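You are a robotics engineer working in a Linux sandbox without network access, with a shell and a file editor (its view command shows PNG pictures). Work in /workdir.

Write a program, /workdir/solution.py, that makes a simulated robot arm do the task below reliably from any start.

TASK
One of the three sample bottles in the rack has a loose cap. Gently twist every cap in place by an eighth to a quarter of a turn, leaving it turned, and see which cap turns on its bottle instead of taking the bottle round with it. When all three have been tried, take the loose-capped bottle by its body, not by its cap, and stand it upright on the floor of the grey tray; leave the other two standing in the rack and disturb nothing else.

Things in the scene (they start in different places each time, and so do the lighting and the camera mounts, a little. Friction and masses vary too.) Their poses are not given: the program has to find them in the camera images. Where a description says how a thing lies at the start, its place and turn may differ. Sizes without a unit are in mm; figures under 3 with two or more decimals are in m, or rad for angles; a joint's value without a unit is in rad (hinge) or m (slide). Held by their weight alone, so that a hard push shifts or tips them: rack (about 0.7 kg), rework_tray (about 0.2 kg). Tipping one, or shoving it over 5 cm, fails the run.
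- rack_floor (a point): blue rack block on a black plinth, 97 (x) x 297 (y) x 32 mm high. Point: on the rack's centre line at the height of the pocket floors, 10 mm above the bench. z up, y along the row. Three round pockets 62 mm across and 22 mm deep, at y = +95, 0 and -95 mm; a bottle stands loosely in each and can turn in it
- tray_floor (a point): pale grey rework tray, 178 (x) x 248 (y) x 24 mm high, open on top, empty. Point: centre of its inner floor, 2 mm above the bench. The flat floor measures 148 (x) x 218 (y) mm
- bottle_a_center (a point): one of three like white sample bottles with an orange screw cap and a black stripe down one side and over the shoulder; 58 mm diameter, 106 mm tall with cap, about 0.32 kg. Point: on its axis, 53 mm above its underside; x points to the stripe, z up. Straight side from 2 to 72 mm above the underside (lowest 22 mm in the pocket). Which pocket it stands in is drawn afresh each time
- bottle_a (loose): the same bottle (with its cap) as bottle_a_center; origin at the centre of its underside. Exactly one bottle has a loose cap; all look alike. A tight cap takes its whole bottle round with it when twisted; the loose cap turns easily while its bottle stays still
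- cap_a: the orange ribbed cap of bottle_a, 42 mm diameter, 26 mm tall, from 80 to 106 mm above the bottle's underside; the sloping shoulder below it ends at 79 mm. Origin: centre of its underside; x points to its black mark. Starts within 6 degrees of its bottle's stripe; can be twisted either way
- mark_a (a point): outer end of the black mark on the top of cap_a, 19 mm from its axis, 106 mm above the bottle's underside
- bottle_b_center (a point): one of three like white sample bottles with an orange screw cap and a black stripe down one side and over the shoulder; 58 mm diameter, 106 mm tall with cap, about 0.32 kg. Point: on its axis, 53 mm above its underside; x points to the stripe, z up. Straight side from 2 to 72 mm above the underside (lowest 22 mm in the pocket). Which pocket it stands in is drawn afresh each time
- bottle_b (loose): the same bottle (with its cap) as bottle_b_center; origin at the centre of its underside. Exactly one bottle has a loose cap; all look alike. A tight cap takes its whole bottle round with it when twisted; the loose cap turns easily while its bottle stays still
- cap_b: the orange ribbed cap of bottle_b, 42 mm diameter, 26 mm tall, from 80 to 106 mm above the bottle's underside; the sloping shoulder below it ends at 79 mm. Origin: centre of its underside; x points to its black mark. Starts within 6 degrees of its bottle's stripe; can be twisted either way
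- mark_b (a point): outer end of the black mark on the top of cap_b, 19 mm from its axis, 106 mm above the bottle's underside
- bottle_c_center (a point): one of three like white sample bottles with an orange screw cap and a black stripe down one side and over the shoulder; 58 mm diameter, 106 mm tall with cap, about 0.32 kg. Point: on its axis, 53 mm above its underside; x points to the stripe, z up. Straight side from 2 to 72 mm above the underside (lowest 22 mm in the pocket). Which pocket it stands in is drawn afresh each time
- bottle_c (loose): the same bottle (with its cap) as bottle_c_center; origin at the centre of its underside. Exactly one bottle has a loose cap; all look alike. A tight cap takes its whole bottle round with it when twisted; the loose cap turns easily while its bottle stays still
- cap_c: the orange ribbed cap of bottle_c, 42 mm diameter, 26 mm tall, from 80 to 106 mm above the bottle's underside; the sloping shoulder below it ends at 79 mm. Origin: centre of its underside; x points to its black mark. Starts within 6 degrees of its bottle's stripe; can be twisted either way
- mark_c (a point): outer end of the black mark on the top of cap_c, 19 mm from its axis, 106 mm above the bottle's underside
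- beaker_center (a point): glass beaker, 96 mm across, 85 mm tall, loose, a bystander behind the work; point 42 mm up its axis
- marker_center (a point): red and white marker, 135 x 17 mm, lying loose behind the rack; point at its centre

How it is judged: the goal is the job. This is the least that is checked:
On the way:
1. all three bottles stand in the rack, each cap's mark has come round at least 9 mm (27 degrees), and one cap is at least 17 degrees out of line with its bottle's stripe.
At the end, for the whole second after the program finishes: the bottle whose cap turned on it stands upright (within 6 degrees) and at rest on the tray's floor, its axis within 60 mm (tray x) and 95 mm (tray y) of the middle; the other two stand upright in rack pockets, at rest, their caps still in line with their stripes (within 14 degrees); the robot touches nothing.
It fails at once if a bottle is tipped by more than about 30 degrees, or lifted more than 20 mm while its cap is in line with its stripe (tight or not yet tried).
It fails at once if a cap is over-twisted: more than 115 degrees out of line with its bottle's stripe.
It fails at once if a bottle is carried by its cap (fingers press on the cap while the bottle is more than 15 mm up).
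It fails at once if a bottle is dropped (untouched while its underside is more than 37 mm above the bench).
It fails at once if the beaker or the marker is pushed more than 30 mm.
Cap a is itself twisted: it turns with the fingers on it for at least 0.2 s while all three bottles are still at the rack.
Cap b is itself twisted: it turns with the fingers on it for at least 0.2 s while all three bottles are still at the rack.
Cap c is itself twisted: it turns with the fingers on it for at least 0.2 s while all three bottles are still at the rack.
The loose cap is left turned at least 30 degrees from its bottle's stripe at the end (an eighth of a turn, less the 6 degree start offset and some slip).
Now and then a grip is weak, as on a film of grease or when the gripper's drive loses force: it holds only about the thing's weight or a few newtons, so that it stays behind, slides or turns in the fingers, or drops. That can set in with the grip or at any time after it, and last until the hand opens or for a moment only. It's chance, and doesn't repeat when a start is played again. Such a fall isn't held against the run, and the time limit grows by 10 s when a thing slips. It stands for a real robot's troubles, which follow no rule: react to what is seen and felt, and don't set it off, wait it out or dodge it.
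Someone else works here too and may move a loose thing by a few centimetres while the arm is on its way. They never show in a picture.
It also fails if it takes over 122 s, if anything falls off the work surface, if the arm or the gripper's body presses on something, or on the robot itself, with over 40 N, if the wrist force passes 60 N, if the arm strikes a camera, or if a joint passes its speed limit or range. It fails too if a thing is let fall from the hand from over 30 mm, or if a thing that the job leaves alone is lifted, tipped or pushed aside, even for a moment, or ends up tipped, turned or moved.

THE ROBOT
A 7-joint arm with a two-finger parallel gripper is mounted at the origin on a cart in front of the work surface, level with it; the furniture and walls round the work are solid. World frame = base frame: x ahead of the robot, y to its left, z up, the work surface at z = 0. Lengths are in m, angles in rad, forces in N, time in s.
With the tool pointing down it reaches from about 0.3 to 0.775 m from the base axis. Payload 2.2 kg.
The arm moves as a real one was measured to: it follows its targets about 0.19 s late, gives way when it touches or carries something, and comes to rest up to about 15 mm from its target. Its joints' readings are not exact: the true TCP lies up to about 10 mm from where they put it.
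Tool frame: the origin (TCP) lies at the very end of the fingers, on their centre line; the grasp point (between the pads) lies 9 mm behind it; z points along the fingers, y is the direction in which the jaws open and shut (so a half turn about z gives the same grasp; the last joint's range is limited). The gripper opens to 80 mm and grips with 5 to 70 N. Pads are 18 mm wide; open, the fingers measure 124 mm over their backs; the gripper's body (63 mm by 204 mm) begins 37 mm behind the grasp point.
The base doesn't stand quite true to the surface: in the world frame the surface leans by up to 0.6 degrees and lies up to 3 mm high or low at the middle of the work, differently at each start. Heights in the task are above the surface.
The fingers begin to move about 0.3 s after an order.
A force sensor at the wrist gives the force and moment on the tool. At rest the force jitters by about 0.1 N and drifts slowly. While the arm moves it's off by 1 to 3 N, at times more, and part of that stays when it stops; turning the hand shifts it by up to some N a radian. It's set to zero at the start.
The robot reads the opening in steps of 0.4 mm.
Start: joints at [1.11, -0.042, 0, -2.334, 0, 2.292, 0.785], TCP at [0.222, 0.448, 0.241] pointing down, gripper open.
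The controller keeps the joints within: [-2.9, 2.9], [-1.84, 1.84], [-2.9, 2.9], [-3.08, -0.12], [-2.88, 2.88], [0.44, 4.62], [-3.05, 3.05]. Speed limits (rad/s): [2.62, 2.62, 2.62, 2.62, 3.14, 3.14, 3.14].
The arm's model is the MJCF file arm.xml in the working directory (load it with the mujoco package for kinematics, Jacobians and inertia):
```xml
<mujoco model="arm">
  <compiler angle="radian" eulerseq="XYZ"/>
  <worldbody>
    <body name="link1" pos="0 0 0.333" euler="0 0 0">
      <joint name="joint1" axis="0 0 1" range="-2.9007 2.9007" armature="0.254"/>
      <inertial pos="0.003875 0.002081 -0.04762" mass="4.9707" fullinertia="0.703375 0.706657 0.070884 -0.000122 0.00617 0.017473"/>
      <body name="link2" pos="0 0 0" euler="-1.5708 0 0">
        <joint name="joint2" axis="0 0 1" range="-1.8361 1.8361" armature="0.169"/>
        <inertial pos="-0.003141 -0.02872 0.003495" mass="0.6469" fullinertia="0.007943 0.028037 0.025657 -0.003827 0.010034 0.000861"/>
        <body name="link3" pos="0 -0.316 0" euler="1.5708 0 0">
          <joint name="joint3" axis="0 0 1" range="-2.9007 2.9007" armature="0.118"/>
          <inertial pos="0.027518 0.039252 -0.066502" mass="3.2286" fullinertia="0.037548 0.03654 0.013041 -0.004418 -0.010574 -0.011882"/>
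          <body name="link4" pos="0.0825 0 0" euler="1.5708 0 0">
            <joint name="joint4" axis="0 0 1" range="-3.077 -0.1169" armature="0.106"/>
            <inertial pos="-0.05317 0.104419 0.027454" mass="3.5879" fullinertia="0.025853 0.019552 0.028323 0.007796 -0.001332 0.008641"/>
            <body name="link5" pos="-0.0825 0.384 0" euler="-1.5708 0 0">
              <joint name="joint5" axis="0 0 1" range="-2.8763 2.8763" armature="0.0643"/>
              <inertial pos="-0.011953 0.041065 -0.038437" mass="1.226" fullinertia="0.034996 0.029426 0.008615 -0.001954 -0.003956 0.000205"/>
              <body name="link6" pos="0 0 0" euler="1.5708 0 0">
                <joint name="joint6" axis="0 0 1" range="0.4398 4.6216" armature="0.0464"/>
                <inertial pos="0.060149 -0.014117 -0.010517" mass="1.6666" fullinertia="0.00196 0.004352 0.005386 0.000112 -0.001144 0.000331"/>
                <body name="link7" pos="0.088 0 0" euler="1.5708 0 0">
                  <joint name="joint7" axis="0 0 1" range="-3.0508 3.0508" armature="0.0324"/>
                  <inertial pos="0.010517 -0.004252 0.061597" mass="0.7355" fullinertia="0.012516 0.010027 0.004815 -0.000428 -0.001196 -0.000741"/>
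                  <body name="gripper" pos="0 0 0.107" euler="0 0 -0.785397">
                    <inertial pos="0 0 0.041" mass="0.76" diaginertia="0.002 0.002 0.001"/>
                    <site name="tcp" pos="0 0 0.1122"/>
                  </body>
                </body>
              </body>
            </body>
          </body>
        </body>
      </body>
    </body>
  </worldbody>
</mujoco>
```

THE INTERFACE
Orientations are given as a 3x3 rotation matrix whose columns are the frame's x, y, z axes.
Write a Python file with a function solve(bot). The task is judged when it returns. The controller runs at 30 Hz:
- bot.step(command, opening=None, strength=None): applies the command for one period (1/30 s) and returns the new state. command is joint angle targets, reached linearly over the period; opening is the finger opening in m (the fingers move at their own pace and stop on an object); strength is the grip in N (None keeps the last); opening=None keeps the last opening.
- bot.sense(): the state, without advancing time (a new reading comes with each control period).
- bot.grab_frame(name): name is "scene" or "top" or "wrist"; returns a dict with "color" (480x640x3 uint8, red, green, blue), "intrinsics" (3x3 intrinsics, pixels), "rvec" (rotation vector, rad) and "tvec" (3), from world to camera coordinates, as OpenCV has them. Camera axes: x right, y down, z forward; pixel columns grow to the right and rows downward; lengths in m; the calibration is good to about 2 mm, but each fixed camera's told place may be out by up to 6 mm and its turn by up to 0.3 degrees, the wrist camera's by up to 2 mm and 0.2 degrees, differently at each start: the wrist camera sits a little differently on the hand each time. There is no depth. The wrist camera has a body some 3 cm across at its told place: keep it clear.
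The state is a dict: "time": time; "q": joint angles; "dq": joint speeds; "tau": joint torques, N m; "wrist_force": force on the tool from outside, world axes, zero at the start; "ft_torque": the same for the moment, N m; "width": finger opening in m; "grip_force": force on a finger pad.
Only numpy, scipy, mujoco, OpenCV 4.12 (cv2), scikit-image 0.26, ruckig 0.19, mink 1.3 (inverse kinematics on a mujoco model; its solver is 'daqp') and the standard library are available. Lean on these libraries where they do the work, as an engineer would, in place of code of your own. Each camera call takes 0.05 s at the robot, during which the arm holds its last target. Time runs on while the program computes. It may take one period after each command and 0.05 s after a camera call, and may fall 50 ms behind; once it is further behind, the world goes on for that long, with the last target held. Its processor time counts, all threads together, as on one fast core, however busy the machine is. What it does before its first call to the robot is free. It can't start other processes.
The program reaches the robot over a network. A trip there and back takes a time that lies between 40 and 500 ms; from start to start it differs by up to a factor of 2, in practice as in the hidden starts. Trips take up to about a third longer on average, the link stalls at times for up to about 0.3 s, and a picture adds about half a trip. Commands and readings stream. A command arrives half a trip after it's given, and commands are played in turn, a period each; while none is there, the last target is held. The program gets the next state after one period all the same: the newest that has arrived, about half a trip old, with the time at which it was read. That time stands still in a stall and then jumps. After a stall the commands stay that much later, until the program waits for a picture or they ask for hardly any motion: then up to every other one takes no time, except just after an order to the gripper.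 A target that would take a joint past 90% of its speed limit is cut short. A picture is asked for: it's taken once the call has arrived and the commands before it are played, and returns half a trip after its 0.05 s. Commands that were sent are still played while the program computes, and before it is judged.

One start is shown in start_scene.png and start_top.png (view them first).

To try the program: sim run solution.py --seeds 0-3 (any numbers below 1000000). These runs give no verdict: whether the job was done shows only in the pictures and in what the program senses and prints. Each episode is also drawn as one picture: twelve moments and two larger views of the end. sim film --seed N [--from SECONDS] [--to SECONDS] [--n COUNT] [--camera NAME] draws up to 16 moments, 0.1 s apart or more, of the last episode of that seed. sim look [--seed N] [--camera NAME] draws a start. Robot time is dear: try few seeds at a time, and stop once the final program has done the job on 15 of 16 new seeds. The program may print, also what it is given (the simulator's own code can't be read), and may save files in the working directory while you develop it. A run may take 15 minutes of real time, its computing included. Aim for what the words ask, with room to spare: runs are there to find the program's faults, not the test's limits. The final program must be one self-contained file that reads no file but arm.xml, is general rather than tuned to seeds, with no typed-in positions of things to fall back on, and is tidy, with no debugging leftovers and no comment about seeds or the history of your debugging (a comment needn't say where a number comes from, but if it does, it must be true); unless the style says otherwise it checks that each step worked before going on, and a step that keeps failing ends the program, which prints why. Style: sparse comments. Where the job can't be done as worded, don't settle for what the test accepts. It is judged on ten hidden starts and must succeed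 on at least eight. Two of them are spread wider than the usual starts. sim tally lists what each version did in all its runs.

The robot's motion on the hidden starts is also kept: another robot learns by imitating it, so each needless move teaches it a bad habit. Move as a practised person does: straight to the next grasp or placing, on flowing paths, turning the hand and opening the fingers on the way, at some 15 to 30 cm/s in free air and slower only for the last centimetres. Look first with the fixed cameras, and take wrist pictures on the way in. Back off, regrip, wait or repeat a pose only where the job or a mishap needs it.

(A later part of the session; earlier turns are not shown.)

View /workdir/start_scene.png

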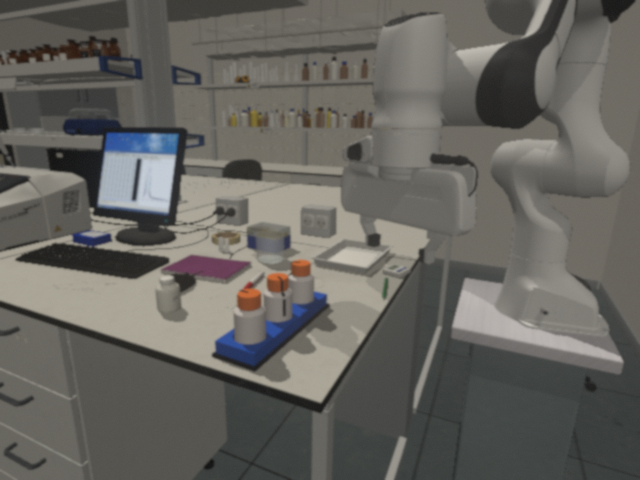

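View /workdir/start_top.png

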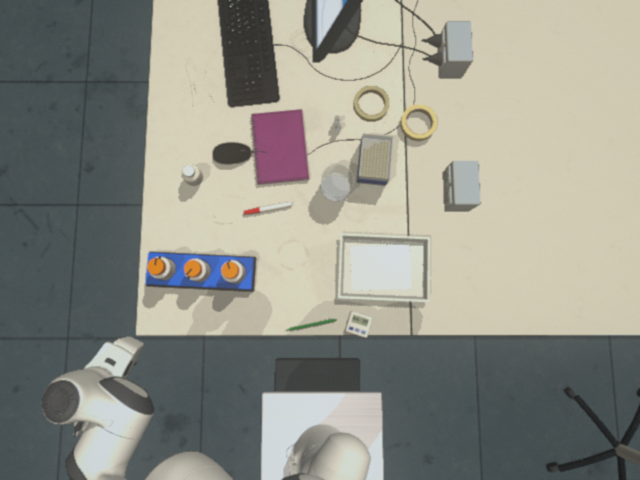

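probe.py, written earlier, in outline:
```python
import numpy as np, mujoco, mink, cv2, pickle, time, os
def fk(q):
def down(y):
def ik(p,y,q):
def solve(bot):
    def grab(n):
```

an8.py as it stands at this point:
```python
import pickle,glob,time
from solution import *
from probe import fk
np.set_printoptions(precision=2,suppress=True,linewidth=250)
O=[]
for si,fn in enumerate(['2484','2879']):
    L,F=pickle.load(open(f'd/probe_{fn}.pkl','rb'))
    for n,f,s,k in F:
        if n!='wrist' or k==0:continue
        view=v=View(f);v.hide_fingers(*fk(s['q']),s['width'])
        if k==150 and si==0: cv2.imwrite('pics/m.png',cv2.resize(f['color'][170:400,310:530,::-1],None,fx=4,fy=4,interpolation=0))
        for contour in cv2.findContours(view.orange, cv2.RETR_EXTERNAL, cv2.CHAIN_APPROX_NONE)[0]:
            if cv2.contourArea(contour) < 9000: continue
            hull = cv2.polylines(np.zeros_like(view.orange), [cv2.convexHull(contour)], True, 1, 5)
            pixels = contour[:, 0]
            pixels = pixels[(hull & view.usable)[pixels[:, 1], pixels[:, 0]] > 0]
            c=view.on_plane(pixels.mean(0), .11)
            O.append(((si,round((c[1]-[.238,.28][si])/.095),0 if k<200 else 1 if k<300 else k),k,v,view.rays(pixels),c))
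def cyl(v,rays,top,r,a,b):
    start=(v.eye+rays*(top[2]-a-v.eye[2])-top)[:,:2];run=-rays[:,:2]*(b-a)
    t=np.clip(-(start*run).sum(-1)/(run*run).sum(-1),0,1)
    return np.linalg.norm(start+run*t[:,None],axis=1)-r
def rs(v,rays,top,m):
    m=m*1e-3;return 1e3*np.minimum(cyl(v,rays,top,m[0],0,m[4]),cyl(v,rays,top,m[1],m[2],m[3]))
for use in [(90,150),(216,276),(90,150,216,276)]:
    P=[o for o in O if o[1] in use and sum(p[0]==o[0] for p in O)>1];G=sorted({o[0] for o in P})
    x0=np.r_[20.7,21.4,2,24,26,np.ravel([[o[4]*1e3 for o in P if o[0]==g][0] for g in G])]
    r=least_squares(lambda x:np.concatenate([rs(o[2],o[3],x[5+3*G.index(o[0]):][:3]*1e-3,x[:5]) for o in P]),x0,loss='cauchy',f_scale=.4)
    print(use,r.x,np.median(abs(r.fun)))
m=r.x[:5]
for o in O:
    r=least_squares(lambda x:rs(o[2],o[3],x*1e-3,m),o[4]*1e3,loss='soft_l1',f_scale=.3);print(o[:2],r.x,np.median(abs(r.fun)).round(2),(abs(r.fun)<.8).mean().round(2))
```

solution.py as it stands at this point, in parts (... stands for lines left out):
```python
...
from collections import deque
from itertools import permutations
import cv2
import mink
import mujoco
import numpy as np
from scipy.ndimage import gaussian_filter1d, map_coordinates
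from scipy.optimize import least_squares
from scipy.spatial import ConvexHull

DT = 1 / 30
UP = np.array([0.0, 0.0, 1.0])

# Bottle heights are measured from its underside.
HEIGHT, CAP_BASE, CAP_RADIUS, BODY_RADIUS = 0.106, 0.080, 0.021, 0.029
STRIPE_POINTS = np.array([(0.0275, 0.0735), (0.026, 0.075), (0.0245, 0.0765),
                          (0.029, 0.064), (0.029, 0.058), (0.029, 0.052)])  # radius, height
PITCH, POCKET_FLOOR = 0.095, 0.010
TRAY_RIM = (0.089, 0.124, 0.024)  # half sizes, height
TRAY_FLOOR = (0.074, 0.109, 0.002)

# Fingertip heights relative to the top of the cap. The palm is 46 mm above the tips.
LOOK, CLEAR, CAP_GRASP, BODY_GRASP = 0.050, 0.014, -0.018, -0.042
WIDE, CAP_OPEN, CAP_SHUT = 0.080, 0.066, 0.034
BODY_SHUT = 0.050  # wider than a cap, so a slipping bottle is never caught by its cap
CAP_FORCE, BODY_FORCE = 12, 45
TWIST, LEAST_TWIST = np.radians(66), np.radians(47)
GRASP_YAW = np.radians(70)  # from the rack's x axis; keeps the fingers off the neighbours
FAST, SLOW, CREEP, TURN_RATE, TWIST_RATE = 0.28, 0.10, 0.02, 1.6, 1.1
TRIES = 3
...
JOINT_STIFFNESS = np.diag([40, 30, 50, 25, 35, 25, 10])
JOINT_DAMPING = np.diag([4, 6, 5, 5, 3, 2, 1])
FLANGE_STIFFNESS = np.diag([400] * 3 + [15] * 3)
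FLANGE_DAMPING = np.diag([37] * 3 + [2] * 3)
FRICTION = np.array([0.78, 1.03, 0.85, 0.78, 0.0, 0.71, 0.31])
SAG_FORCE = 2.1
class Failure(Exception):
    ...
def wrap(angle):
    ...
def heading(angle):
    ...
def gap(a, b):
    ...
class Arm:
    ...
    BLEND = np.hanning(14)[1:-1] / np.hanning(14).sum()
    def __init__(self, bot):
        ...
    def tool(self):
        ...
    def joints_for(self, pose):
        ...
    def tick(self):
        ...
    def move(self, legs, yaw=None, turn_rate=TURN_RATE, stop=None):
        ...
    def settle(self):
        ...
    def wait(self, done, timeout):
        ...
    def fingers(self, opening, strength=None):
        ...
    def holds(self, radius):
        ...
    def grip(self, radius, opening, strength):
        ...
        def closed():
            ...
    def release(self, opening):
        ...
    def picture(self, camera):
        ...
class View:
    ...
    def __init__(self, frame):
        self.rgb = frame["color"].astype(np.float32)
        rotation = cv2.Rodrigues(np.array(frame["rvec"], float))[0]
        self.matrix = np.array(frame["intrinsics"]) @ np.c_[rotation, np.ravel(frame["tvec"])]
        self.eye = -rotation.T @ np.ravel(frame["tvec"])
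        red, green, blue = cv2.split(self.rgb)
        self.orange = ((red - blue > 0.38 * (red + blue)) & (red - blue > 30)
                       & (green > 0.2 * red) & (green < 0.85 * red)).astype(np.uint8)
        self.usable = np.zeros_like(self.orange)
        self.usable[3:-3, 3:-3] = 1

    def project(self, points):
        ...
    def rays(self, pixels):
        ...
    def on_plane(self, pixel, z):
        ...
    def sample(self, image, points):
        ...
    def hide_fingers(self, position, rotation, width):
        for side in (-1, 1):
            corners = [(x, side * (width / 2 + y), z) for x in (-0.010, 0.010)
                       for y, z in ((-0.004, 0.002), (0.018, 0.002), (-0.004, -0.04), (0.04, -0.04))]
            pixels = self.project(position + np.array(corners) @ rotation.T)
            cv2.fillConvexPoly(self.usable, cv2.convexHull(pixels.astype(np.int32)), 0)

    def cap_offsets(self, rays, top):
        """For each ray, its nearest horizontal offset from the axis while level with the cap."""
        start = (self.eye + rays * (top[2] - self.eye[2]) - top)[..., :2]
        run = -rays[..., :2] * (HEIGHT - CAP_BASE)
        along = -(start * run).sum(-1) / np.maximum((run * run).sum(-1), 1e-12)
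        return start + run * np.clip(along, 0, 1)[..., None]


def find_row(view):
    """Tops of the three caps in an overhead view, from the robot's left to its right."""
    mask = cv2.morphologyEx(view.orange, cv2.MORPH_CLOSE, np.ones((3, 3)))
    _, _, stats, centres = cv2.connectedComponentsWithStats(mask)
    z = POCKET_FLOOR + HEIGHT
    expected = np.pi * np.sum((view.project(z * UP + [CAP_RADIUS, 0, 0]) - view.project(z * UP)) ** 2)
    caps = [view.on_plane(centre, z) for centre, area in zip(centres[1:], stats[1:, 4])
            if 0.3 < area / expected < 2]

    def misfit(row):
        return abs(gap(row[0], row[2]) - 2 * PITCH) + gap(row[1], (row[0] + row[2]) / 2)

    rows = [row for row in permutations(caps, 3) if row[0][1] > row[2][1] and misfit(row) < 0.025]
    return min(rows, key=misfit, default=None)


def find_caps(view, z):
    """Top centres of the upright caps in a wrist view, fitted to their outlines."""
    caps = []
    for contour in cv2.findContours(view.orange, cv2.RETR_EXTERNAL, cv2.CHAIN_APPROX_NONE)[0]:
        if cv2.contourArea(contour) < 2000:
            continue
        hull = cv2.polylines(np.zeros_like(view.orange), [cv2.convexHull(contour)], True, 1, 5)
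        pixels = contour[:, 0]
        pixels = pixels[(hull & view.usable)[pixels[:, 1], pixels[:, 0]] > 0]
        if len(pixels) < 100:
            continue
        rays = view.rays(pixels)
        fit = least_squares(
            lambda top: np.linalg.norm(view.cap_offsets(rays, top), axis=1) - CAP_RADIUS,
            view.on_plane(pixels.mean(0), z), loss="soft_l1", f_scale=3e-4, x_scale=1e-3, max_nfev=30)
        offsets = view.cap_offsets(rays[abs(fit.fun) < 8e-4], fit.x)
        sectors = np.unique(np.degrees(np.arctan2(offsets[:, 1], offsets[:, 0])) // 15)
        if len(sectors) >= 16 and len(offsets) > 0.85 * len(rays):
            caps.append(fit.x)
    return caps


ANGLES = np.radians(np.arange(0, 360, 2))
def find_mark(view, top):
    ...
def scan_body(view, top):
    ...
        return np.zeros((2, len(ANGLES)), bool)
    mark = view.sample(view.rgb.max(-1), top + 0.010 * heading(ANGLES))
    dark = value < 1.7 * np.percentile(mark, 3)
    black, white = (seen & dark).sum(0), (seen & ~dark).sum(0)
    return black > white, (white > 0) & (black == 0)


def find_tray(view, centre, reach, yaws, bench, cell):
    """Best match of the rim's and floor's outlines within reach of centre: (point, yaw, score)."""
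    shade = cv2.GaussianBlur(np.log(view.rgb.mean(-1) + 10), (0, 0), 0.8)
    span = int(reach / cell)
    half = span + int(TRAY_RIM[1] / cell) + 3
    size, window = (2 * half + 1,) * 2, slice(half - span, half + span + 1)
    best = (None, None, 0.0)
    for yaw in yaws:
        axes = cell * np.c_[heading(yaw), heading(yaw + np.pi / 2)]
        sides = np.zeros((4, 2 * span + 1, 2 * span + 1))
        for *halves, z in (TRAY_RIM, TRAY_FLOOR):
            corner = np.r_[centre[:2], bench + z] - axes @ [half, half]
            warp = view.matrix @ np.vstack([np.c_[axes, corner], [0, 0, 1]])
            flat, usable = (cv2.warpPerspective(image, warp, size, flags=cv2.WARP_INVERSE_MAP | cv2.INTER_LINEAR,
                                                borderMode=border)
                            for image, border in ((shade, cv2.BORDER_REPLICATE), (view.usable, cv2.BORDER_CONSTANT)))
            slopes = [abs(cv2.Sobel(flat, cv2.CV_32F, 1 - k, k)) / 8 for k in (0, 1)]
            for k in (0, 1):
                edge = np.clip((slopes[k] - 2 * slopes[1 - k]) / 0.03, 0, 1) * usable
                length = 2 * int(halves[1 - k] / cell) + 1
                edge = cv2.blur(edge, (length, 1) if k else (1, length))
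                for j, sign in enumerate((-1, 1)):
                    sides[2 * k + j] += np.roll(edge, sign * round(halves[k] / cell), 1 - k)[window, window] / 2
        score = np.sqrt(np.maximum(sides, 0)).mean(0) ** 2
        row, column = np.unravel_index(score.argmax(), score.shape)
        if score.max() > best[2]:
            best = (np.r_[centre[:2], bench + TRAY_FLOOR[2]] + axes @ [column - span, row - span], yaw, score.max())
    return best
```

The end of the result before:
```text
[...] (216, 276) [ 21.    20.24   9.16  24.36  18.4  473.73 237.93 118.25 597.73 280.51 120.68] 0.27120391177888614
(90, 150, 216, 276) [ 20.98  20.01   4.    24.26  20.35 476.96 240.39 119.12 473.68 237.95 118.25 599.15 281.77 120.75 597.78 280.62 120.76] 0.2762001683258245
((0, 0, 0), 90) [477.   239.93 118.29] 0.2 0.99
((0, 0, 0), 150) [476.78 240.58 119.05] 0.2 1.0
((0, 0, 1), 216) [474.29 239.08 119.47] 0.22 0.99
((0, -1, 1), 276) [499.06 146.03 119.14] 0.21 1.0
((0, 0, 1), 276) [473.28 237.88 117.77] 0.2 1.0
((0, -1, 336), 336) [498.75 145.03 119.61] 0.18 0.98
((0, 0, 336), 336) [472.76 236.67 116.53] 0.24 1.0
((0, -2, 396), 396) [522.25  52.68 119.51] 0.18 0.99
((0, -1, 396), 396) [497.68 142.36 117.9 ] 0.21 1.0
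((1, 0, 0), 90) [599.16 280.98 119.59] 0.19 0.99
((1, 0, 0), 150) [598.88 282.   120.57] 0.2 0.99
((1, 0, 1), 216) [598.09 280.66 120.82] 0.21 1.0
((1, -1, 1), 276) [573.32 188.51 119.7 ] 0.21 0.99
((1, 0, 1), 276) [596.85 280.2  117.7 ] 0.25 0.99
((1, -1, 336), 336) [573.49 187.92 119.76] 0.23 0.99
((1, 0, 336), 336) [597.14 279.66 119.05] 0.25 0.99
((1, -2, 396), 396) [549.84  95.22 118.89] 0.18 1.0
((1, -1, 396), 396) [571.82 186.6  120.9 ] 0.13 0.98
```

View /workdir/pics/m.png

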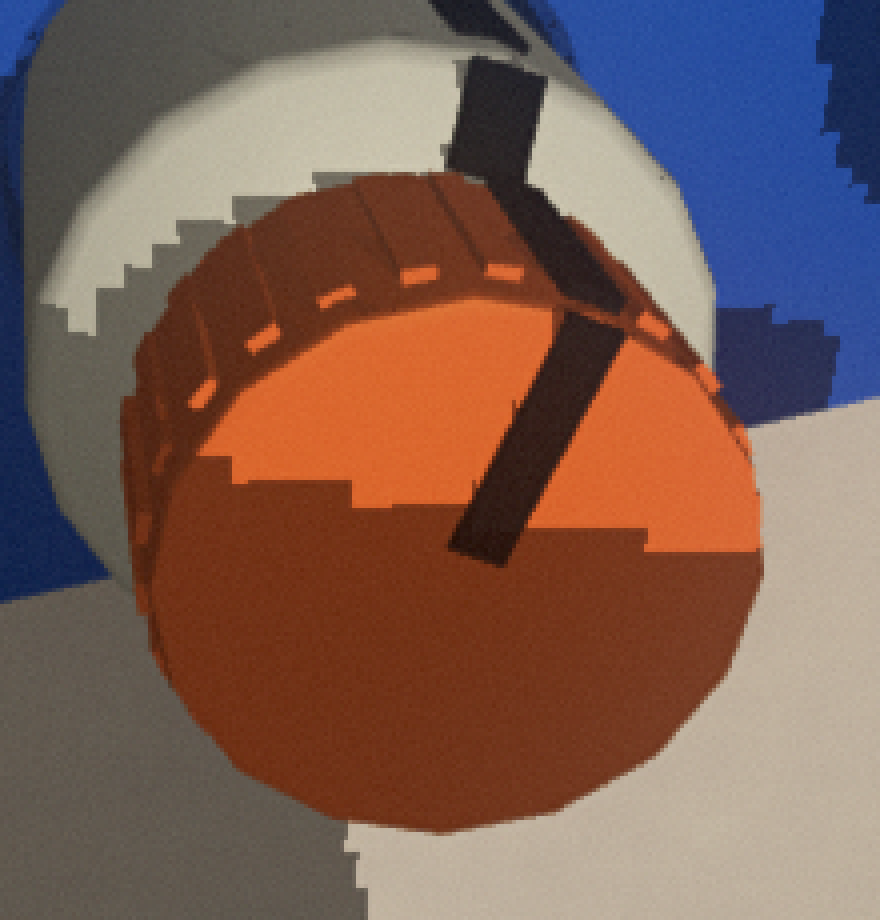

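```bash
cd /workdir; sed -i 's/x0=np.r_\[20.7,21.4,2,24,26,/x0=np.r_[20.1,21.1,3,21,22.5,/' an8.py; python an8.py
python - <<'E'
s=open('solution.py').read()
a=s.index('STRIPE_POINTS =');b=s.index('PITCH,')
s=s[:a]+'''SHOULDER = np.array([(0.0278, 0.0730), (0.0268, 0.0739), (0.0257, 0.0749), (0.0245, 0.0759)])  # radius, height
CAP_OUTLINE = ((0.0202, 0.0, 0.0225), (0.0211, 0.003, 0.0215))  # core and ribs: radius, depths from the top
'''+s[b:]
s=s.replace('HEIGHT, CAP_BASE, CAP_RADIUS, BODY_RADIUS = 0.106, 0.080,','HEIGHT, CAP_RADIUS, BODY_RADIUS = 0.106,')
a=s.index('    def cap_offsets');b=s.index('def find_row')
s=s[:a]+'''    def cap_clearance(self, rays, top):
        """How far each ray passes outside the cap."""
        clearances = []
        for radius, upper, lower in CAP_OUTLINE:
            start = (self.eye + rays * (top[2] - upper - self.eye[2]) - top)[..., :2]
            run = rays[..., :2] * (upper - lower)
            along = np.clip(-(start * run).sum(-1) / np.maximum((run * run).sum(-1), 1e-12), 0, 1)
            clearances.append(np.linalg.norm(start + run * along[..., None], axis=-1) - radius)
        return np.minimum(*clearances)


'''+s[b:]
a=s.index('        fit = least_squares(');b=s.index('def find_tray')
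s=s[:a]+'''        fit = least_squares(lambda top: view.cap_clearance(rays, top), view.on_plane(pixels.mean(0), z),
                            loss="soft_l1", f_scale=3e-4, x_scale=1e-3, max_nfev=40)
        good = abs(fit.fun) < 0.001
        spokes = pixels[good] - view.project(fit.x - 0.01 * UP)
        sectors = np.unique(np.degrees(np.arctan2(*spokes.T)) // 15)
        if len(sectors) >= 15 and good.mean() > 0.85:
            caps.append(fit.x)
    return caps


def find_mark(view, top):
    """Direction of the black mark on top of a cap, or None."""
    points = top + np.linspace(0.006, 0.017, 12)[:, None, None] * heading(ANGLES)
    red = view.sample(view.rgb[..., 0], points)
    black = (red < 0.75 * view.shaded_orange) & (view.sample(view.usable, points) > 0)
    black = gaussian_filter1d(black.mean(0), 3, mode="wrap")
    return ANGLES[black.argmax()] if black.max() > 0.45 else None


def scan_shoulder(view, top, mark):
    """For each of ANGLES, whether the shoulder is seen to be black, and whether white."""
    radius, height = SHOULDER.T[..., None, None]
    points = top + radius * heading(ANGLES) + (height - HEIGHT) * UP
    sight = view.eye - points
    colour = np.array([view.sample(view.rgb[..., c], points) for c in range(3)])
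    seen = ((view.cap_clearance(sight / sight[..., 2:], top) > 0.001) & (view.sample(view.usable, points) > 0)
            & (np.ptp(colour, axis=0) < 0.35 * colour.max(0) + 10))
    ink = np.median(view.sample(view.rgb.mean(-1), top + np.linspace(0.004, 0.014, 11)[:, None] * heading(mark)))
    dark = colour.mean(0) < ink + 0.4 * (view.shaded_orange - ink)
    black, white = (seen & dark).sum(0), (seen & ~dark).sum(0)
    return black > white, (white > 0) & (black == 0)


'''+s[b:]
s=s.replace('''        self.usable = np.zeros''','''        self.shaded_orange = np.percentile(red[self.orange > 0], 10) if self.orange.any() else 0
        self.usable = np.zeros''')
s=s.replace('UP = np.array([0.0, 0.0, 1.0])\n','UP = np.array([0.0, 0.0, 1.0])\nANGLES = np.radians(np.arange(0, 360, 2))\n')
s=s.replace("((-0.004, 0.002), (0.018, 0.002), (-0.004, -0.04), (0.04, -0.04))]","((-0.002, 0), (0.018, 0), (-0.002, -0.04), (0.04, -0.04))]")
s+='''

class Bottle:
    def __init__(self, number, top, sense):
        self.number, self.top, self.sense = number, top, sense
        self.in_view = self.tried = False
        self.first_mark = self.mark = None
        self.loose = 0  # sightings for, less sightings against

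    @property
    def turned(self):
        return self.sense * wrap(self.mark - self.first_mark)

    def observe(self, view, top):
        self.top, mark = top, find_mark(view, top)
        if mark is None:
            return
        self.in_view, self.mark = True, mark
        if not self.tried:
            self.first_mark = mark
        elif self.turned > LEAST_TWIST:
            black, white = scan_shoulder(view, top, mark)
            for angle, vote in ((self.first_mark, 1), (mark, -1)):
                off = abs(np.degrees(wrap(ANGLES - angle)))
                if black[off < 15].sum() >= 3:
                    self.loose += vote
                elif white[off < 9].all():
                    self.loose -= vote


class Job:
    def __init__(self, bot):
        self.arm = Arm(bot)
        for _ in range(TRIES):
            view = self.arm.picture("top")
            row = find_row(view)
            if row is None:
                continue
            self.tray, self.tray_yaw, score = find_tray(
                view, view.on_plane(np.array(view.usable.shape[::-1]) / 2, 0), 0.45,
                np.radians(np.arange(-90, 90, 4)), 0, 0.005)
            if score > 0.5:
                break
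        else:
            raise Failure("cannot see the three bottles and the tray from above")
        # Twisting in alternate senses saves turning the hand back between caps.
        self.bottles = [Bottle(n + 1, top, (-1) ** n) for n, top in enumerate(row)]
        along = row[0] - row[2]
        self.rack_yaw = np.arctan2(along[1], along[0]) - np.pi / 2

    def travel(self, point, yaw=None):
        """Go to a point over the caps, rising clear of them first."""
        here = self.arm.goal[:3]
        safe = max(bottle.top[2] for bottle in self.bottles) + CLEAR
        if here[2] < safe:
            self.arm.move([(np.r_[here[:2], safe], 0.17)])
        self.arm.move([(point, FAST)], yaw)

    def descend(self, bottle, depth, yaw):
        self.arm.move([(bottle.top + (CLEAR + 0.006) * UP, 0.17)], yaw)
        self.arm.move([(bottle.top + depth * UP, SLOW)])

    def look(self, over, yaw=None):
        """Take a wrist picture from above a cap-top point and update the bottles in it."""
        self.travel(over + LOOK * UP, yaw)
        view = self.arm.picture("wrist")
        for bottle in self.bottles:
            bottle.in_view = False
        for top in find_caps(view, over[2]):
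            bottle = min(self.bottles, key=lambda b: gap(b.top, top))
            if gap(bottle.top, top) < 0.6 * PITCH and abs(top[2] - bottle.top[2]) < 0.02:
                bottle.observe(view, top)

    def locate(self, bottle, yaw):
        """Make sure that the latest picture shows this bottle."""
        for attempt in range(TRIES):
            if bottle.in_view:
                return
            self.look(bottle.top + 0.04 * attempt * UP, yaw)
        if not bottle.in_view:
            raise Failure(f"cannot see the cap of bottle {bottle.number}")

    def twist(self, bottle):
        arm = self.arm
        yaw = self.rack_yaw + GRASP_YAW - (TWIST if bottle.sense > 0 else 0)
        arm.fingers(CAP_OPEN)
        self.locate(bottle, yaw)
        angle = TWIST - bottle.turned
        if angle < TWIST - LEAST_TWIST:
            return
        self.descend(bottle, CAP_GRASP, yaw)
        bottle.tried = True
        if arm.grip(CAP_RADIUS, CAP_SHUT, CAP_FORCE):
            arm.move([(arm.goal[:3], SLOW)], yaw + bottle.sense * angle, TWIST_RATE)
            arm.wait(lambda: False, 0.2)
        arm.release(CAP_OPEN if bottle is not self.bottles[-1] else WIDE)

    def try_caps(self):
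        for index, bottle in enumerate(self.bottles):
            for _ in range(TRIES + 1):
                self.twist(bottle)
                # One picture between two caps checks this twist and locates the next grasp.
                if index < 2:
                    following = self.bottles[index + 1]
                else:
                    following = self.bottles[1] if any(b.loose > 0 for b in self.bottles[:2]) else bottle
                self.look((bottle.top + following.top) / 2)
                self.locate(bottle, None)
                print(f"cap {bottle.number} has turned {np.degrees(bottle.turned):.0f} degrees")
                if bottle.turned > LEAST_TWIST:
                    break
            else:
                raise Failure(f"cap {bottle.number} does not turn")

    def loose_bottle(self):
        for _ in range(TRIES + 1):
            suspects = [b for b in self.bottles if b.loose > 0] or [b for b in self.bottles if b.loose == 0]
            if len(suspects) == 1:
                return suspects[0]
            # The stripe is hidden behind the cap: bring the camera round to its side.
            bottle = min(suspects or self.bottles, key=lambda b: gap(b.top, self.arm.goal[:3]))
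            facing = bottle.first_mark + bottle.sense * bottle.turned / 2
            ahead = np.arctan2(bottle.top[1], bottle.top[0]) + np.pi / 4
            yaw = ahead + np.clip(wrap(facing - ahead), -2.3, 2.3)
            self.look(bottle.top, yaw)
        raise Failure("cannot tell which cap is loose")

    def route(self, bottle):
        """Ground plan from the bottle to the tray, round the robot's side of the other two."""
        start, goal = bottle.top[:2], self.tray[:2]
        ahead = (goal - start) / gap(goal, start)
        axes = np.array([ahead, [ahead[1], -ahead[0]]])
        length = gap(goal, start)
        points = [[0, 0], [length, 0], [length / 2, -1]]
        for other in self.bottles:
            if other is not bottle:
                ring = (other.top + PASSING * heading(ANGLES[::5]))[:, :2] - start
                ring = ring @ axes.T
                if ring[:, 1].min() < 0 or gap(other.top, bottle.top) < 2.5 * PITCH:
                    points += [p for p in ring if 0 < p[0] < length and p[1] > 0]
        corners = np.array(points)[ConvexHull(points).vertices]
        return [start + p @ axes for p in sorted(corners[corners[:, 1] >= 0].tolist())[1:]]

    def carry(self, bottle):
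        """Take the bottle by its body to above the tray; False if it is lost on the way."""
        arm = self.arm
        self.descend(bottle, BODY_GRASP, self.rack_yaw + GRASP_YAW)
        arm.settle()
        if not arm.grip(BODY_RADIUS, BODY_SHUT, BODY_FORCE):
            return False
        # Low enough for a dropped bottle to stay standing, with the fingertips over the other caps.
        z = self.cap_level + CLEAR
        legs = [(np.r_[bottle.top[:2], z], SLOW * 1.2)] + [(np.r_[xy, z], 0.22) for xy in self.route(bottle)]
        return arm.move(legs, stop=lambda: not self.follow(bottle))

    def follow(self, bottle):
        """Track the bottle for as long as the fingers are on its body."""
        if not self.arm.holds(BODY_RADIUS):
            return False
        bottle.top = np.r_[self.arm.tool()[0][:2], bottle.top[2]]
        return True

    def update_tray(self):
        view = self.arm.picture("wrist")
        yaws = self.tray_yaw + np.radians(np.arange(-12, 13, 3))
        centre, yaw, score = find_tray(view, self.tray, 0.05, yaws, self.bench, 0.003)
        print("TRAY", (centre - self.tray) * 1e3, yaw - self.tray_yaw, score)

    def set_down(self, bottle):
        """Lower the bottle until the tray takes its weight; False if that does not happen."""
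        arm = self.arm
        self.update_tray()
        rest = np.r_[self.tray[:2], self.bench + TRAY_FLOOR[2] + HEIGHT + BODY_GRASP]
        hanging = arm.state["wrist_force"][2]

        def landed():
            return arm.state["wrist_force"][2] - hanging > 5

        def over():
            return not self.follow(bottle) or landed()

        if arm.move([(rest + 0.010 * UP, SLOW), (rest - 0.012 * UP, CREEP)], stop=over):
            arm.wait(over, 1.0)
        done = landed() and arm.holds(BODY_RADIUS)
        arm.goal = np.r_[arm.goal[:2], arm.tool()[0][2], arm.goal[3]]
        return done

    def in_tray(self, bottle):
        offset = bottle.top - self.tray
        return (abs(offset @ heading(self.tray_yaw)) < TRAY_FLOOR[0] - BODY_RADIUS + 0.005
                and abs(offset @ heading(self.tray_yaw + np.pi / 2)) < TRAY_FLOOR[1] - BODY_RADIUS + 0.005)

    def refind(self, bottle):
        """Look for the bottle where the hand last had it."""
        others = [b for b in self.bottles if b is not bottle]
        for extra in (0, 0.08):
            self.travel(np.r_[bottle.top[:2], self.cap_level + LOOK + extra])
            view = self.arm.picture("wrist")
            tops = [top for top in find_caps(view, self.cap_level)
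                    if all(gap(top, b.top) > 0.045 for b in others) and top[2] > self.bench + HEIGHT - 0.015]
            if tops:
                bottle.top = min(tops, key=lambda top: gap(top, bottle.top))
                return
        raise Failure("the bottle is no longer standing where the hand had it")

    def run(self):
        self.try_caps()
        bottle = self.loose_bottle()
        self.arm.fingers(WIDE)
        self.locate(bottle, self.rack_yaw + GRASP_YAW)
        bottle = self.loose_bottle()
        self.locate(bottle, self.rack_yaw + GRASP_YAW)
        print(f"cap {bottle.number} is loose")
        self.cap_level = np.mean([b.top[2] for b in self.bottles])
        self.bench = self.cap_level - HEIGHT - POCKET_FLOOR
        for _ in range(TRIES + 1):
            if not (self.carry(bottle) and self.set_down(bottle)):
                print("the bottle slipped")
            self.arm.release(WIDE)
            self.refind(bottle)
            if self.in_tray(bottle):
                print("the bottle stands in the tray")
                return
        raise Failure("the bottle keeps slipping")


def solve(bot):
    cv2.setNumThreads(1)
    try:
        Job(bot).run()
    except Failure as failure:
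        print("stopped:", failure)
'''
s=s.replace('TRIES = 3\n','PASSING = 0.084  # between the axes of the carried bottle and a standing one\nTRIES = 3\n')
open('solution.py','w').write(s)
E
cat > rec.py <<'E'

import pickle,time as _t
_solve=solve
_LOG=[];_FR=[];_J=[]
def _wrap(cls,name):
    f=getattr(cls,name)
    def g(self,*a,**k):
        r=f(self,*a,**k);arm=self if cls is Arm else self.arm;s=arm.state
        if cls is Job:_J[:]=[self]
        x=''
        if name in('look','refind'):x=' | '.join(f"{b.number}:{np.round(b.top*1e3,1)} m{np.degrees(b.mark or 0):.0f} v{b.loose}" for b in self.bottles if b.in_view or name=='refind')
        print(f"{s['time']:5.1f} {name:9s} {r if name in('grip','carry','set_down') else ''} err{np.round((arm.tool()[0]-arm.goal[:3])*1e3,1)} z{arm.goal[2]*1e3:.1f} F{np.round(s['wrist_force'],1)} w{s['width']*1e3:.1f} g{s['grip_force']:.0f}",x)
        return r
    setattr(cls,name,g)
for n in('grip','release'):_wrap(Arm,n)
for n in('look','carry','set_down','refind'):_wrap(Job,n)
_tick=Arm.tick
def _tk(self):
    o=self.opening;_tick(self);_LOG.append((self.BLEND@np.array(self.recent),self.q,self.state,o))
Arm.tick=_tk
class _B:
    def __init__(s,b):s.b=b;s.step=b.step;s.sense=b.sense
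    def grab_frame(s,n):
        f=s.b.grab_frame(n);_FR.append((n,f,s.b.sense(),len(_LOG)));return f
def solve(bot):
    try:_solve(_B(bot))
    finally:
        tag=int(abs(_FR[0][1]['tvec'][0])*1e6);print('tag',tag)
        j=_J[0] if _J else None
        pickle.dump((_LOG,_FR,j and {k:v for k,v in vars(j).items() if k not in('arm','bottles')}),open(f'd/run_{tag}.pkl','wb'))
E
cat solution.py rec.py > dev.py; sim run dev.py --seeds 1-2
```

```text
(90, 150) [ 20.42  21.15   3.75  18.68  22.97 477.21 240.52 120.3  599.5  281.93 121.93] 0.2552390002632035
(216, 276) [ 20.77  21.14   3.33  18.14  23.42 473.72 237.94 118.65 597.73 280.37 120.87] 0.27392451346698776
(90, 150, 216, 276) [ 20.54  21.12   2.16  22.13  19.77 476.57 240.21 119.26 473.66 237.96 118.98 598.76 281.66 120.89 597.82 280.58 121.28] 0.28114405605527554
((0, 0, 0), 90) [476.57 239.71 118.46] 0.2 0.99
((0, 0, 0), 150) [476.5  240.43 119.35] 0.16 0.99
((0, 0, 1), 216) [474.27 238.9  119.79] 0.16 0.99
((0, -1, 1), 276) [499.1  146.01 119.6 ] 0.14 1.0
((0, 0, 1), 276) [473.09 237.89 118.47] 0.17 1.0
((0, -1, 336), 336) [498.76 144.95 119.99] 0.14 0.99
((0, 0, 336), 336) [472.75 236.68 117.91] 0.24 1.0
((0, -2, 396), 396) [522.27  52.67 119.93] 0.13 0.99
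((0, -1, 396), 396) [498.08 142.43 118.1 ] 0.2 1.0
((1, 0, 0), 90) [598.7  280.8  119.71] 0.19 0.99
((1, 0, 0), 150) [598.61 281.89 120.84] 0.15 0.99
((1, 0, 1), 216) [598.07 280.55 121.25] 0.16 1.0
((1, -1, 1), 276) [573.31 188.44 120.12] 0.15 0.99
((1, 0, 1), 276) [596.88 280.23 119.09] 0.25 0.99
((1, -1, 336), 336) [573.5  187.85 120.19] 0.15 0.99
((1, 0, 336), 336) [597.66 279.51 118.92] 0.22 0.99
((1, -2, 396), 396) [550.05  95.06 119.1 ] 0.15 0.99
((1, -1, 396), 396) [572.91 186.9  119.05] 0.14 0.99
seed 1: ran (25.83 s, 0.19 s of it while the program computed)
  peaks (forces smoothed over 0.04 s; joint_speed as a share of its limit): {'wrist_N': 6.13, 'joint_speed': 0.35}
  printed:
      2.5 look       err[ 0.6 -0.3 -0.9] z166.0 F[-2.4 -0.3 -0. ] w65.9 g0 1:[475.9 240.2 120. ] m338 v0
      4.0 grip      True err[ 0.1 -1.  -0.5] z102.0 F[-2.9  0.9 -1.4] w41.7 g12 
      5.9 release    err[ 0.3 -0.6 -0.5] z102.0 F[0.8 1.  0. ] w46.4 g0 
      7.2 look       err[-0.7 -1.8  0.2] z168.0 F[ 0.7  1.1 -0.3] w65.9 g0 1:[473.3 238.7 118.6] m46 v-1 | 2:[499.  146.9 122.1] m358 v0
    cap 1 has turned 68 degrees
      8.8 grip      True err[ 0.3 -0.5 -0.4] z104.1 F[1.2 1.2 0.8] w41.7 g12 
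     10.8 release    err[ 1.1 -1.7 -0.5] z104.1 F[-2.3 -0.6 -0. ] w47.2 g0 
     12.0 look       err[ 0.4 -0.9  1.3] z169.1 F[-2.2 -0.7  0. ] w65.9 g0 2:[498.4 146.6 119.4] m294 v-2 | 3:[524.8  57.1 120.5] m24 v0
    cap 2 has turned 64 degrees
     13.7 grip      True err[ 0.6 -0.6 -0.3] z102.5 F[-1.7 -1.3 -1. ] w41.7 g12 
     15.6 release    err[ 0.6 -0.8 -0.5] z102.5 F[ 0.8  1.  -0. ] w46.4 g0 
     16.8 look       err[ 0.7 -0.9  2.4] z170.5 F[ 0.8  0.9 -0.1] w79.9 g0 2:[495.7 143.3 118. ] m296 v-4 | 3:[523.   54.3 119.7] m92 v2
    cap 3 has turned 68 degrees
    cap 3 is loose
     18.9 grip      True err[0.9 0.4 0.2] z77.7 F[0.4 1.2 0.9] w56.5 g45 
     20.4 carry     True err[-21.3 115.5  -6.3] z132.8 F[ 0.9  0.2 -3.4] w56.5 g45 
    TRAY [  5.81394993 -10.91778303   2.78241354] 0.0 0.3660293220270919
     22.4 set_down  True err[-2.8  0.9  0. ] z70.9 F[-2.9  4.   9.4] w56.5 g45 
     23.0 release    err[-1.3  0.4 -0.2] z70.9 F[0.8 1.  0.2] w61.2 g0 
     24.4 refind     err[ 0.4 -0.2  1.5] z168.8 F[ 0.9  1.  -0.2] w79.9 g0 1:[473.3 238.7 118.6] m46 v-1 | 2:[495.7 143.3 118. ] m296 v-4 | 3:[ 558.4 -175.   112.2] m92 v2
    the bottle stands in the tray
    tag 26531
seed 2: ran (25.24 s, 0.21 s of it while the program computed)
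  peaks (forces smoothed over 0.04 s; joint_speed as a share of its limit): {'wrist_N': 4.96, 'joint_speed': 0.35}; upsets: ['rework_tray was moved 19 mm at 19.7 s']
  printed:
      2.7 look       err[-0.2 -0.9 -0.3] z166.0 F[-1.5 -0.5 -0. ] w65.9 g0 1:[599.5 281.9 122. ] m32 v0
      4.1 grip      True err[-1.  -1.2 -0.1] z104.0 F[-1.4 -0.5  0.8] w41.7 g12 
      6.0 release    err[-0.  -2.6 -0.1] z104.0 F[-0.2  0.  -0. ] w46.4 g0 
      7.1 look       err[-0.5 -1.9  0.5] z169.0 F[ 0.2 -0.1 -0. ] w65.9 g0 1:[597.1 278.8 120.8] m96 v-2 | 2:[574.4 189.7 122.2] m192 v0
    cap 1 has turned 64 degrees
      8.7 grip      True err[-0.5 -1.2 -0.3] z104.2 F[-0.6 -0.1  0.7] w41.7 g12 
     10.6 release    err[-0.5 -0.8 -0.4] z104.2 F[-1.2 -0.8  0.1] w46.4 g0 
     11.7 look       err[-1.3 -1.8  0.2] z169.1 F[-1.2 -0.5  0.1] w65.9 g0 2:[573.8 188.6 120. ] m126 v0 | 3:[551.6  97.9 120.9] m220 v0
    cap 2 has turned 66 degrees
     13.3 grip      True err[-1.3 -0.6 -0.9] z102.9 F[-1.6 -1.3  0.7] w41.7 g12 
     15.2 release    err[-0.7 -0.8 -0.8] z102.9 F[ 0.1 -0.2  0.1] w46.4 g0 
     16.3 look       err[ 0.6 -0.7  2.3] z170.9 F[-0.  -0.5  0. ] w79.9 g0 2:[572.  187.2 118. ] m124 v-1 | 3:[549.5  96.6 119.8] m284 v0
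    cap 3 has turned 64 degrees
    cap 3 is loose
     18.3 grip      True err[0.4 0.3 0.3] z77.8 F[-0.1  0.1  0.3] w56.5 g45 
     19.8 carry     True err[ 18.7 137.9  -9. ] z133.5 F[ 0.3 -0.2 -3.7] w56.5 g45 
    TRAY [ 16.17216999 -10.3663358    3.51848888] 0.0 0.39016093818264985
     22.0 set_down  True err[-2.3  0.4  0. ] z68.8 F[-2.   0.2  1.9] w56.5 g45 
     22.6 release    err[-1.1  0.1 -0.1] z68.8 F[-0.1 -0.3  0.1] w60.4 g0 
     23.8 refind     err[ 0.4 -0.2  1.7] z169.5 F[-0.1 -0.4  0. ] w79.9 g0 1:[597.1 278.8 120.8] m96 v-2 | 2:[572.  187.2 118. ] m124 v-1 | 3:[ 514.4 -127.6  110.4] m284 v0
    the bottle stands in the tray
    tag 38307
seed 1 drawn, picture: /workdir/pics/film_16_1.png
seed 2 drawn, picture: /workdir/pics/film_16_2.png
2 run
```

View /workdir/pics/film_16_1.png

```bash
cd /workdir; cat > show.py <<'E'
import pickle,sys
from solution import *
from probe import fk
T=[]
for tag in sys.argv[1:]:
    L,F,J=pickle.load(open(f'd/run_{tag}.pkl','rb'))
    for n,f,s,k in F:
        if n!='wrist':continue
        v=View(f);v.hide_fingers(*fk(s['q']),s['width']);im=f['color'][...,::-1].copy()
        for c in find_caps(v,.116):
            m=find_mark(v,c)
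            if m is None:continue
            cv2.line(im,*[tuple(int(x) for x in v.project(c+r*heading(m))) for r in(0,.02)],(255,255,0))
            b,w=scan_shoulder(v,c,m)
            for u,x,y in zip(v.project(c+.029*heading(ANGLES)-.034*UP),b,w):
                if x or y:cv2.circle(im,tuple(int(x) for x in u),2,(0,0,255) if x else(0,255,0),-1)
        T.append(cv2.resize(im,None,fx=.75,fy=.75,interpolation=cv2.INTER_AREA))
while len(T)%4:T.append(T[0]*0)
cv2.imwrite('pics/m.png',np.vstack([np.hstack(T[k:k+4]) for k in range(0,len(T),4)]))
E
python show.py 26531 38307
```

View /workdir/pics/m.png

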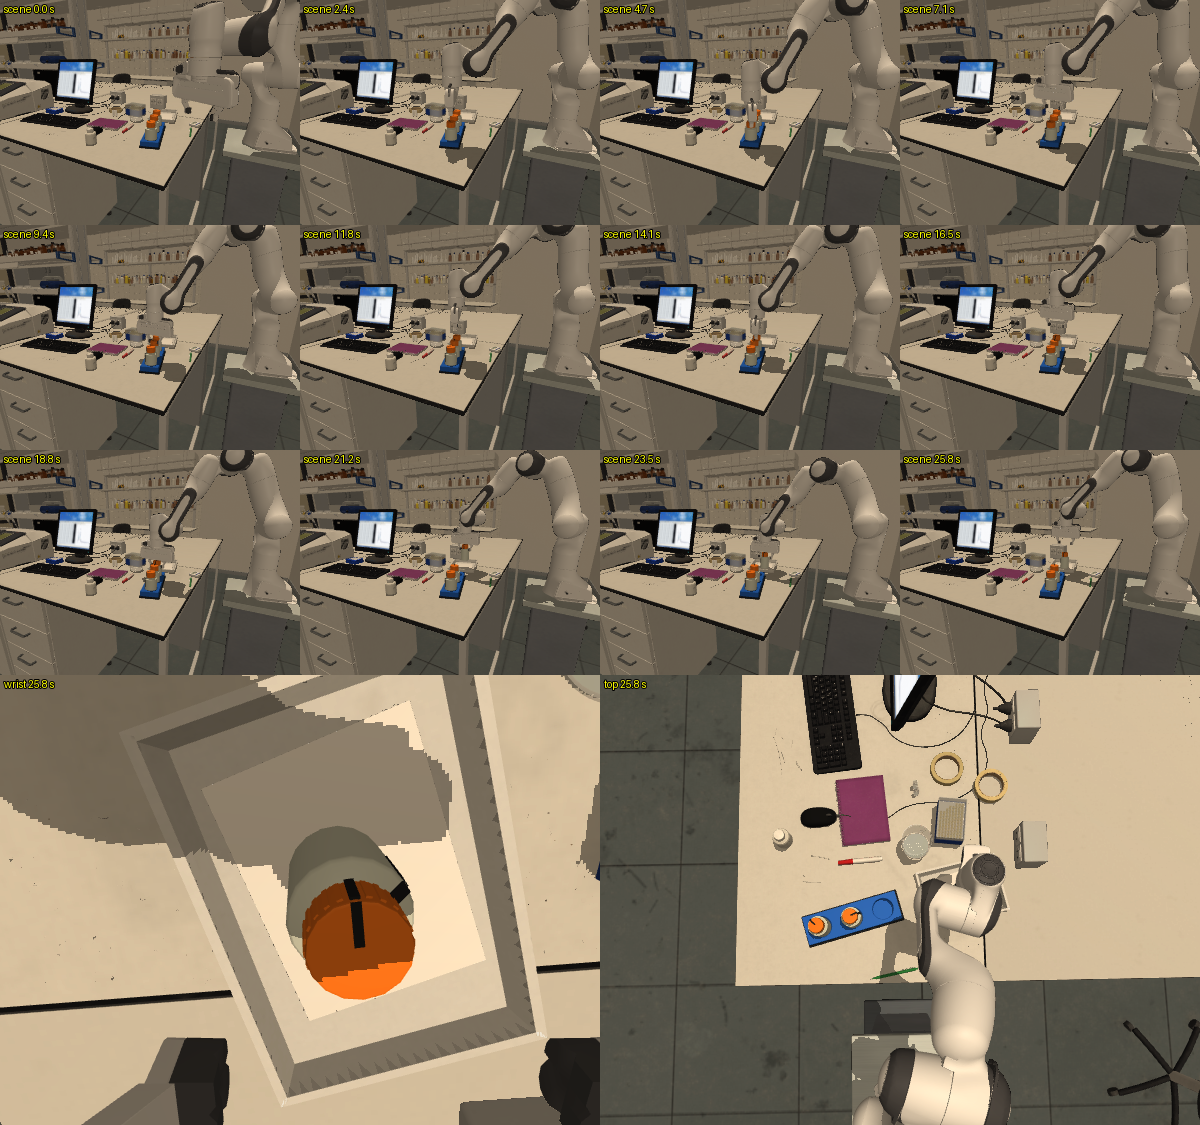

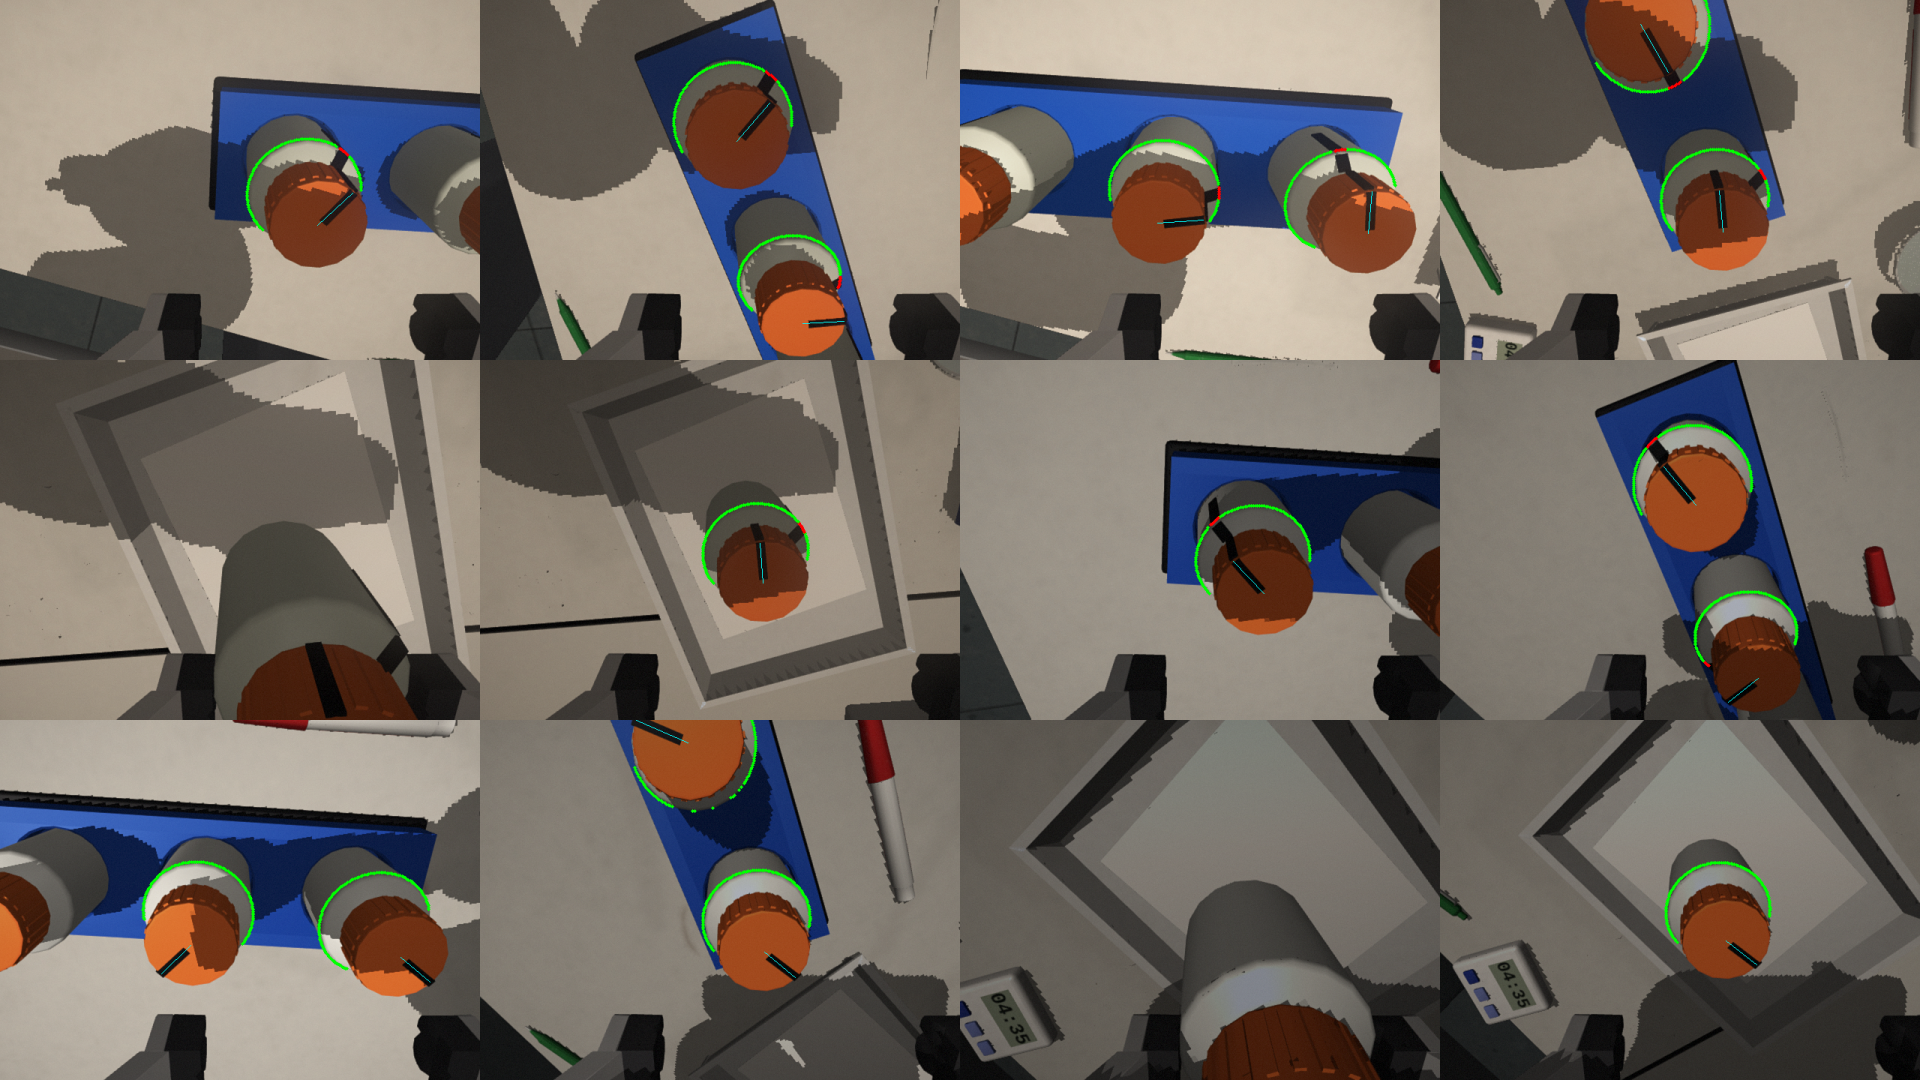

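```bash
cd /workdir; cat solution.py > dev2.py; cat >> dev2.py <<'E'

def solve(bot):
    j=Job(bot);a=j.arm;a.fingers(WIDE);yaw=j.rack_yaw+GRASP_YAW
    B=j.bottles
    for b,over in((B[0],(0,0)),(B[1],(1,2)),(B[2],(2,2))):
        j.look((B[over[0]].top+B[over[1]].top)/2,yaw)
        if b is B[0]:
            g=np.log(a.picture('wrist').rgb.mean(2)+5)
            vl=375.5+np.argmax(-np.diff(g[375:410,205:225].mean(1)));r=int(vl)
            print('fingers',vl,225.5+np.argmax(np.diff(g[r+36:r+50,225:255].mean(0))),560.5+np.argmax(-np.diff(g[r+39:r+49,560:596].mean(0))))
        j.descend(b,BODY_GRASP+.002,yaw);a.settle();a.wait(lambda:False,.4);f0=a.state['wrist_force'][2];L=[]
        def st():
            L.append((round((a.tool()[0][2]-b.top[2])*1e3,1),round(a.state['wrist_force'][2]-f0,1)));return L[-1][1]>5
        a.move([(b.top-.058*UP,.012)],stop=st);print(b.number,np.round(b.top*1e3,1),[(float(x),float(y)) for x,y in L[::-3][:7][::-1]])
E
sim run dev2.py --seeds 1-3
```

```text
seed 1: ran (16.81 s, 0.12 s of it while the program computed)
  peaks (forces smoothed over 0.04 s; joint_speed as a share of its limit): {'wrist_N': 7.55, 'joint_speed': 0.28}
  printed:
    fingers 391.5 238.5 575.5
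    1 [474.  238.2 121.1] [(-43.7, 0.1), (-44.8, -0.3), (-46.1, 0.0), (-47.2, -0.1), (-47.8, 0.1), (-47.9, 1.3), (-48.0, 2.8)]
    2 [498.3 144.2 118.9] [(-44.1, 0.4), (-45.2, 0.2), (-46.0, 1.0), (-46.1, 1.3), (-46.1, 2.6), (-46.1, 3.5), (-46.1, 4.7)]
    3 [521.9  53.6 119.7] [(-40.1, -0.1), (-40.8, 0.1), (-42.0, -0.0), (-43.3, -0.1), (-44.5, -0.1), (-45.8, 0.0), (-46.9, 5.2)]
seed 2: ran (17.03 s, 0.13 s of it while the program computed)
  peaks (forces smoothed over 0.04 s; joint_speed as a share of its limit): {'wrist_N': 6.09, 'joint_speed': 0.27}
  printed:
    fingers 392.5 245.5 580.5
    1 [598.5 281.  122.4] [(-44.1, -0.2), (-45.3, -0.2), (-46.5, -0.1), (-47.2, 1.4), (-47.2, 1.4), (-47.2, 2.2), (-47.3, 2.4)]
    2 [572.7 188.1 119.8] [(-44.2, -0.1), (-45.2, -0.3), (-45.7, 0.3), (-45.8, 1.4), (-45.9, 2.3), (-45.9, 2.9), (-45.9, 3.7)]
    3 [549.4  96.4 119.9] [(-44.3, -0.0), (-45.4, 0.2), (-46.7, 0.2), (-46.9, 0.7), (-47.0, 2.3), (-47.0, 3.0), (-47.1, 3.8)]
seed 3: ran (17.87 s, 0.12 s of it while the program computed)
  peaks (forces smoothed over 0.04 s; joint_speed as a share of its limit): {'wrist_N': 6.64, 'joint_speed': 0.22}; upsets: ['rework_tray was moved 25 mm at 14.4 s']
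  printed:
    fingers 389.5 244.5 582.5
    1 [518.7 228.6 118.3] [(-43.2, 0.2), (-44.4, 0.6), (-45.6, 0.1), (-46.7, 0.2), (-47.3, 1.0), (-47.3, 1.9), (-47.4, 2.8)]
    2 [522.7 132.1 116.9] [(-43.3, -0.2), (-44.6, 0.0), (-45.8, -0.0), (-46.3, 0.6), (-46.4, 1.8), (-46.4, 2.5), (-46.5, 3.3)]
    3 [526.1  38.3 117.4] [(-43.6, -0.0), (-44.7, 0.2), (-45.9, 0.1), (-46.8, 0.1), (-47.1, 1.2), (-47.2, 2.0), (-47.2, 3.2)]
seed 1 drawn, picture: /workdir/pics/film_19_1.png
seed 2 drawn, picture: /workdir/pics/film_19_2.png
seed 3 drawn, picture: /workdir/pics/film_19_3.png
3 run
```

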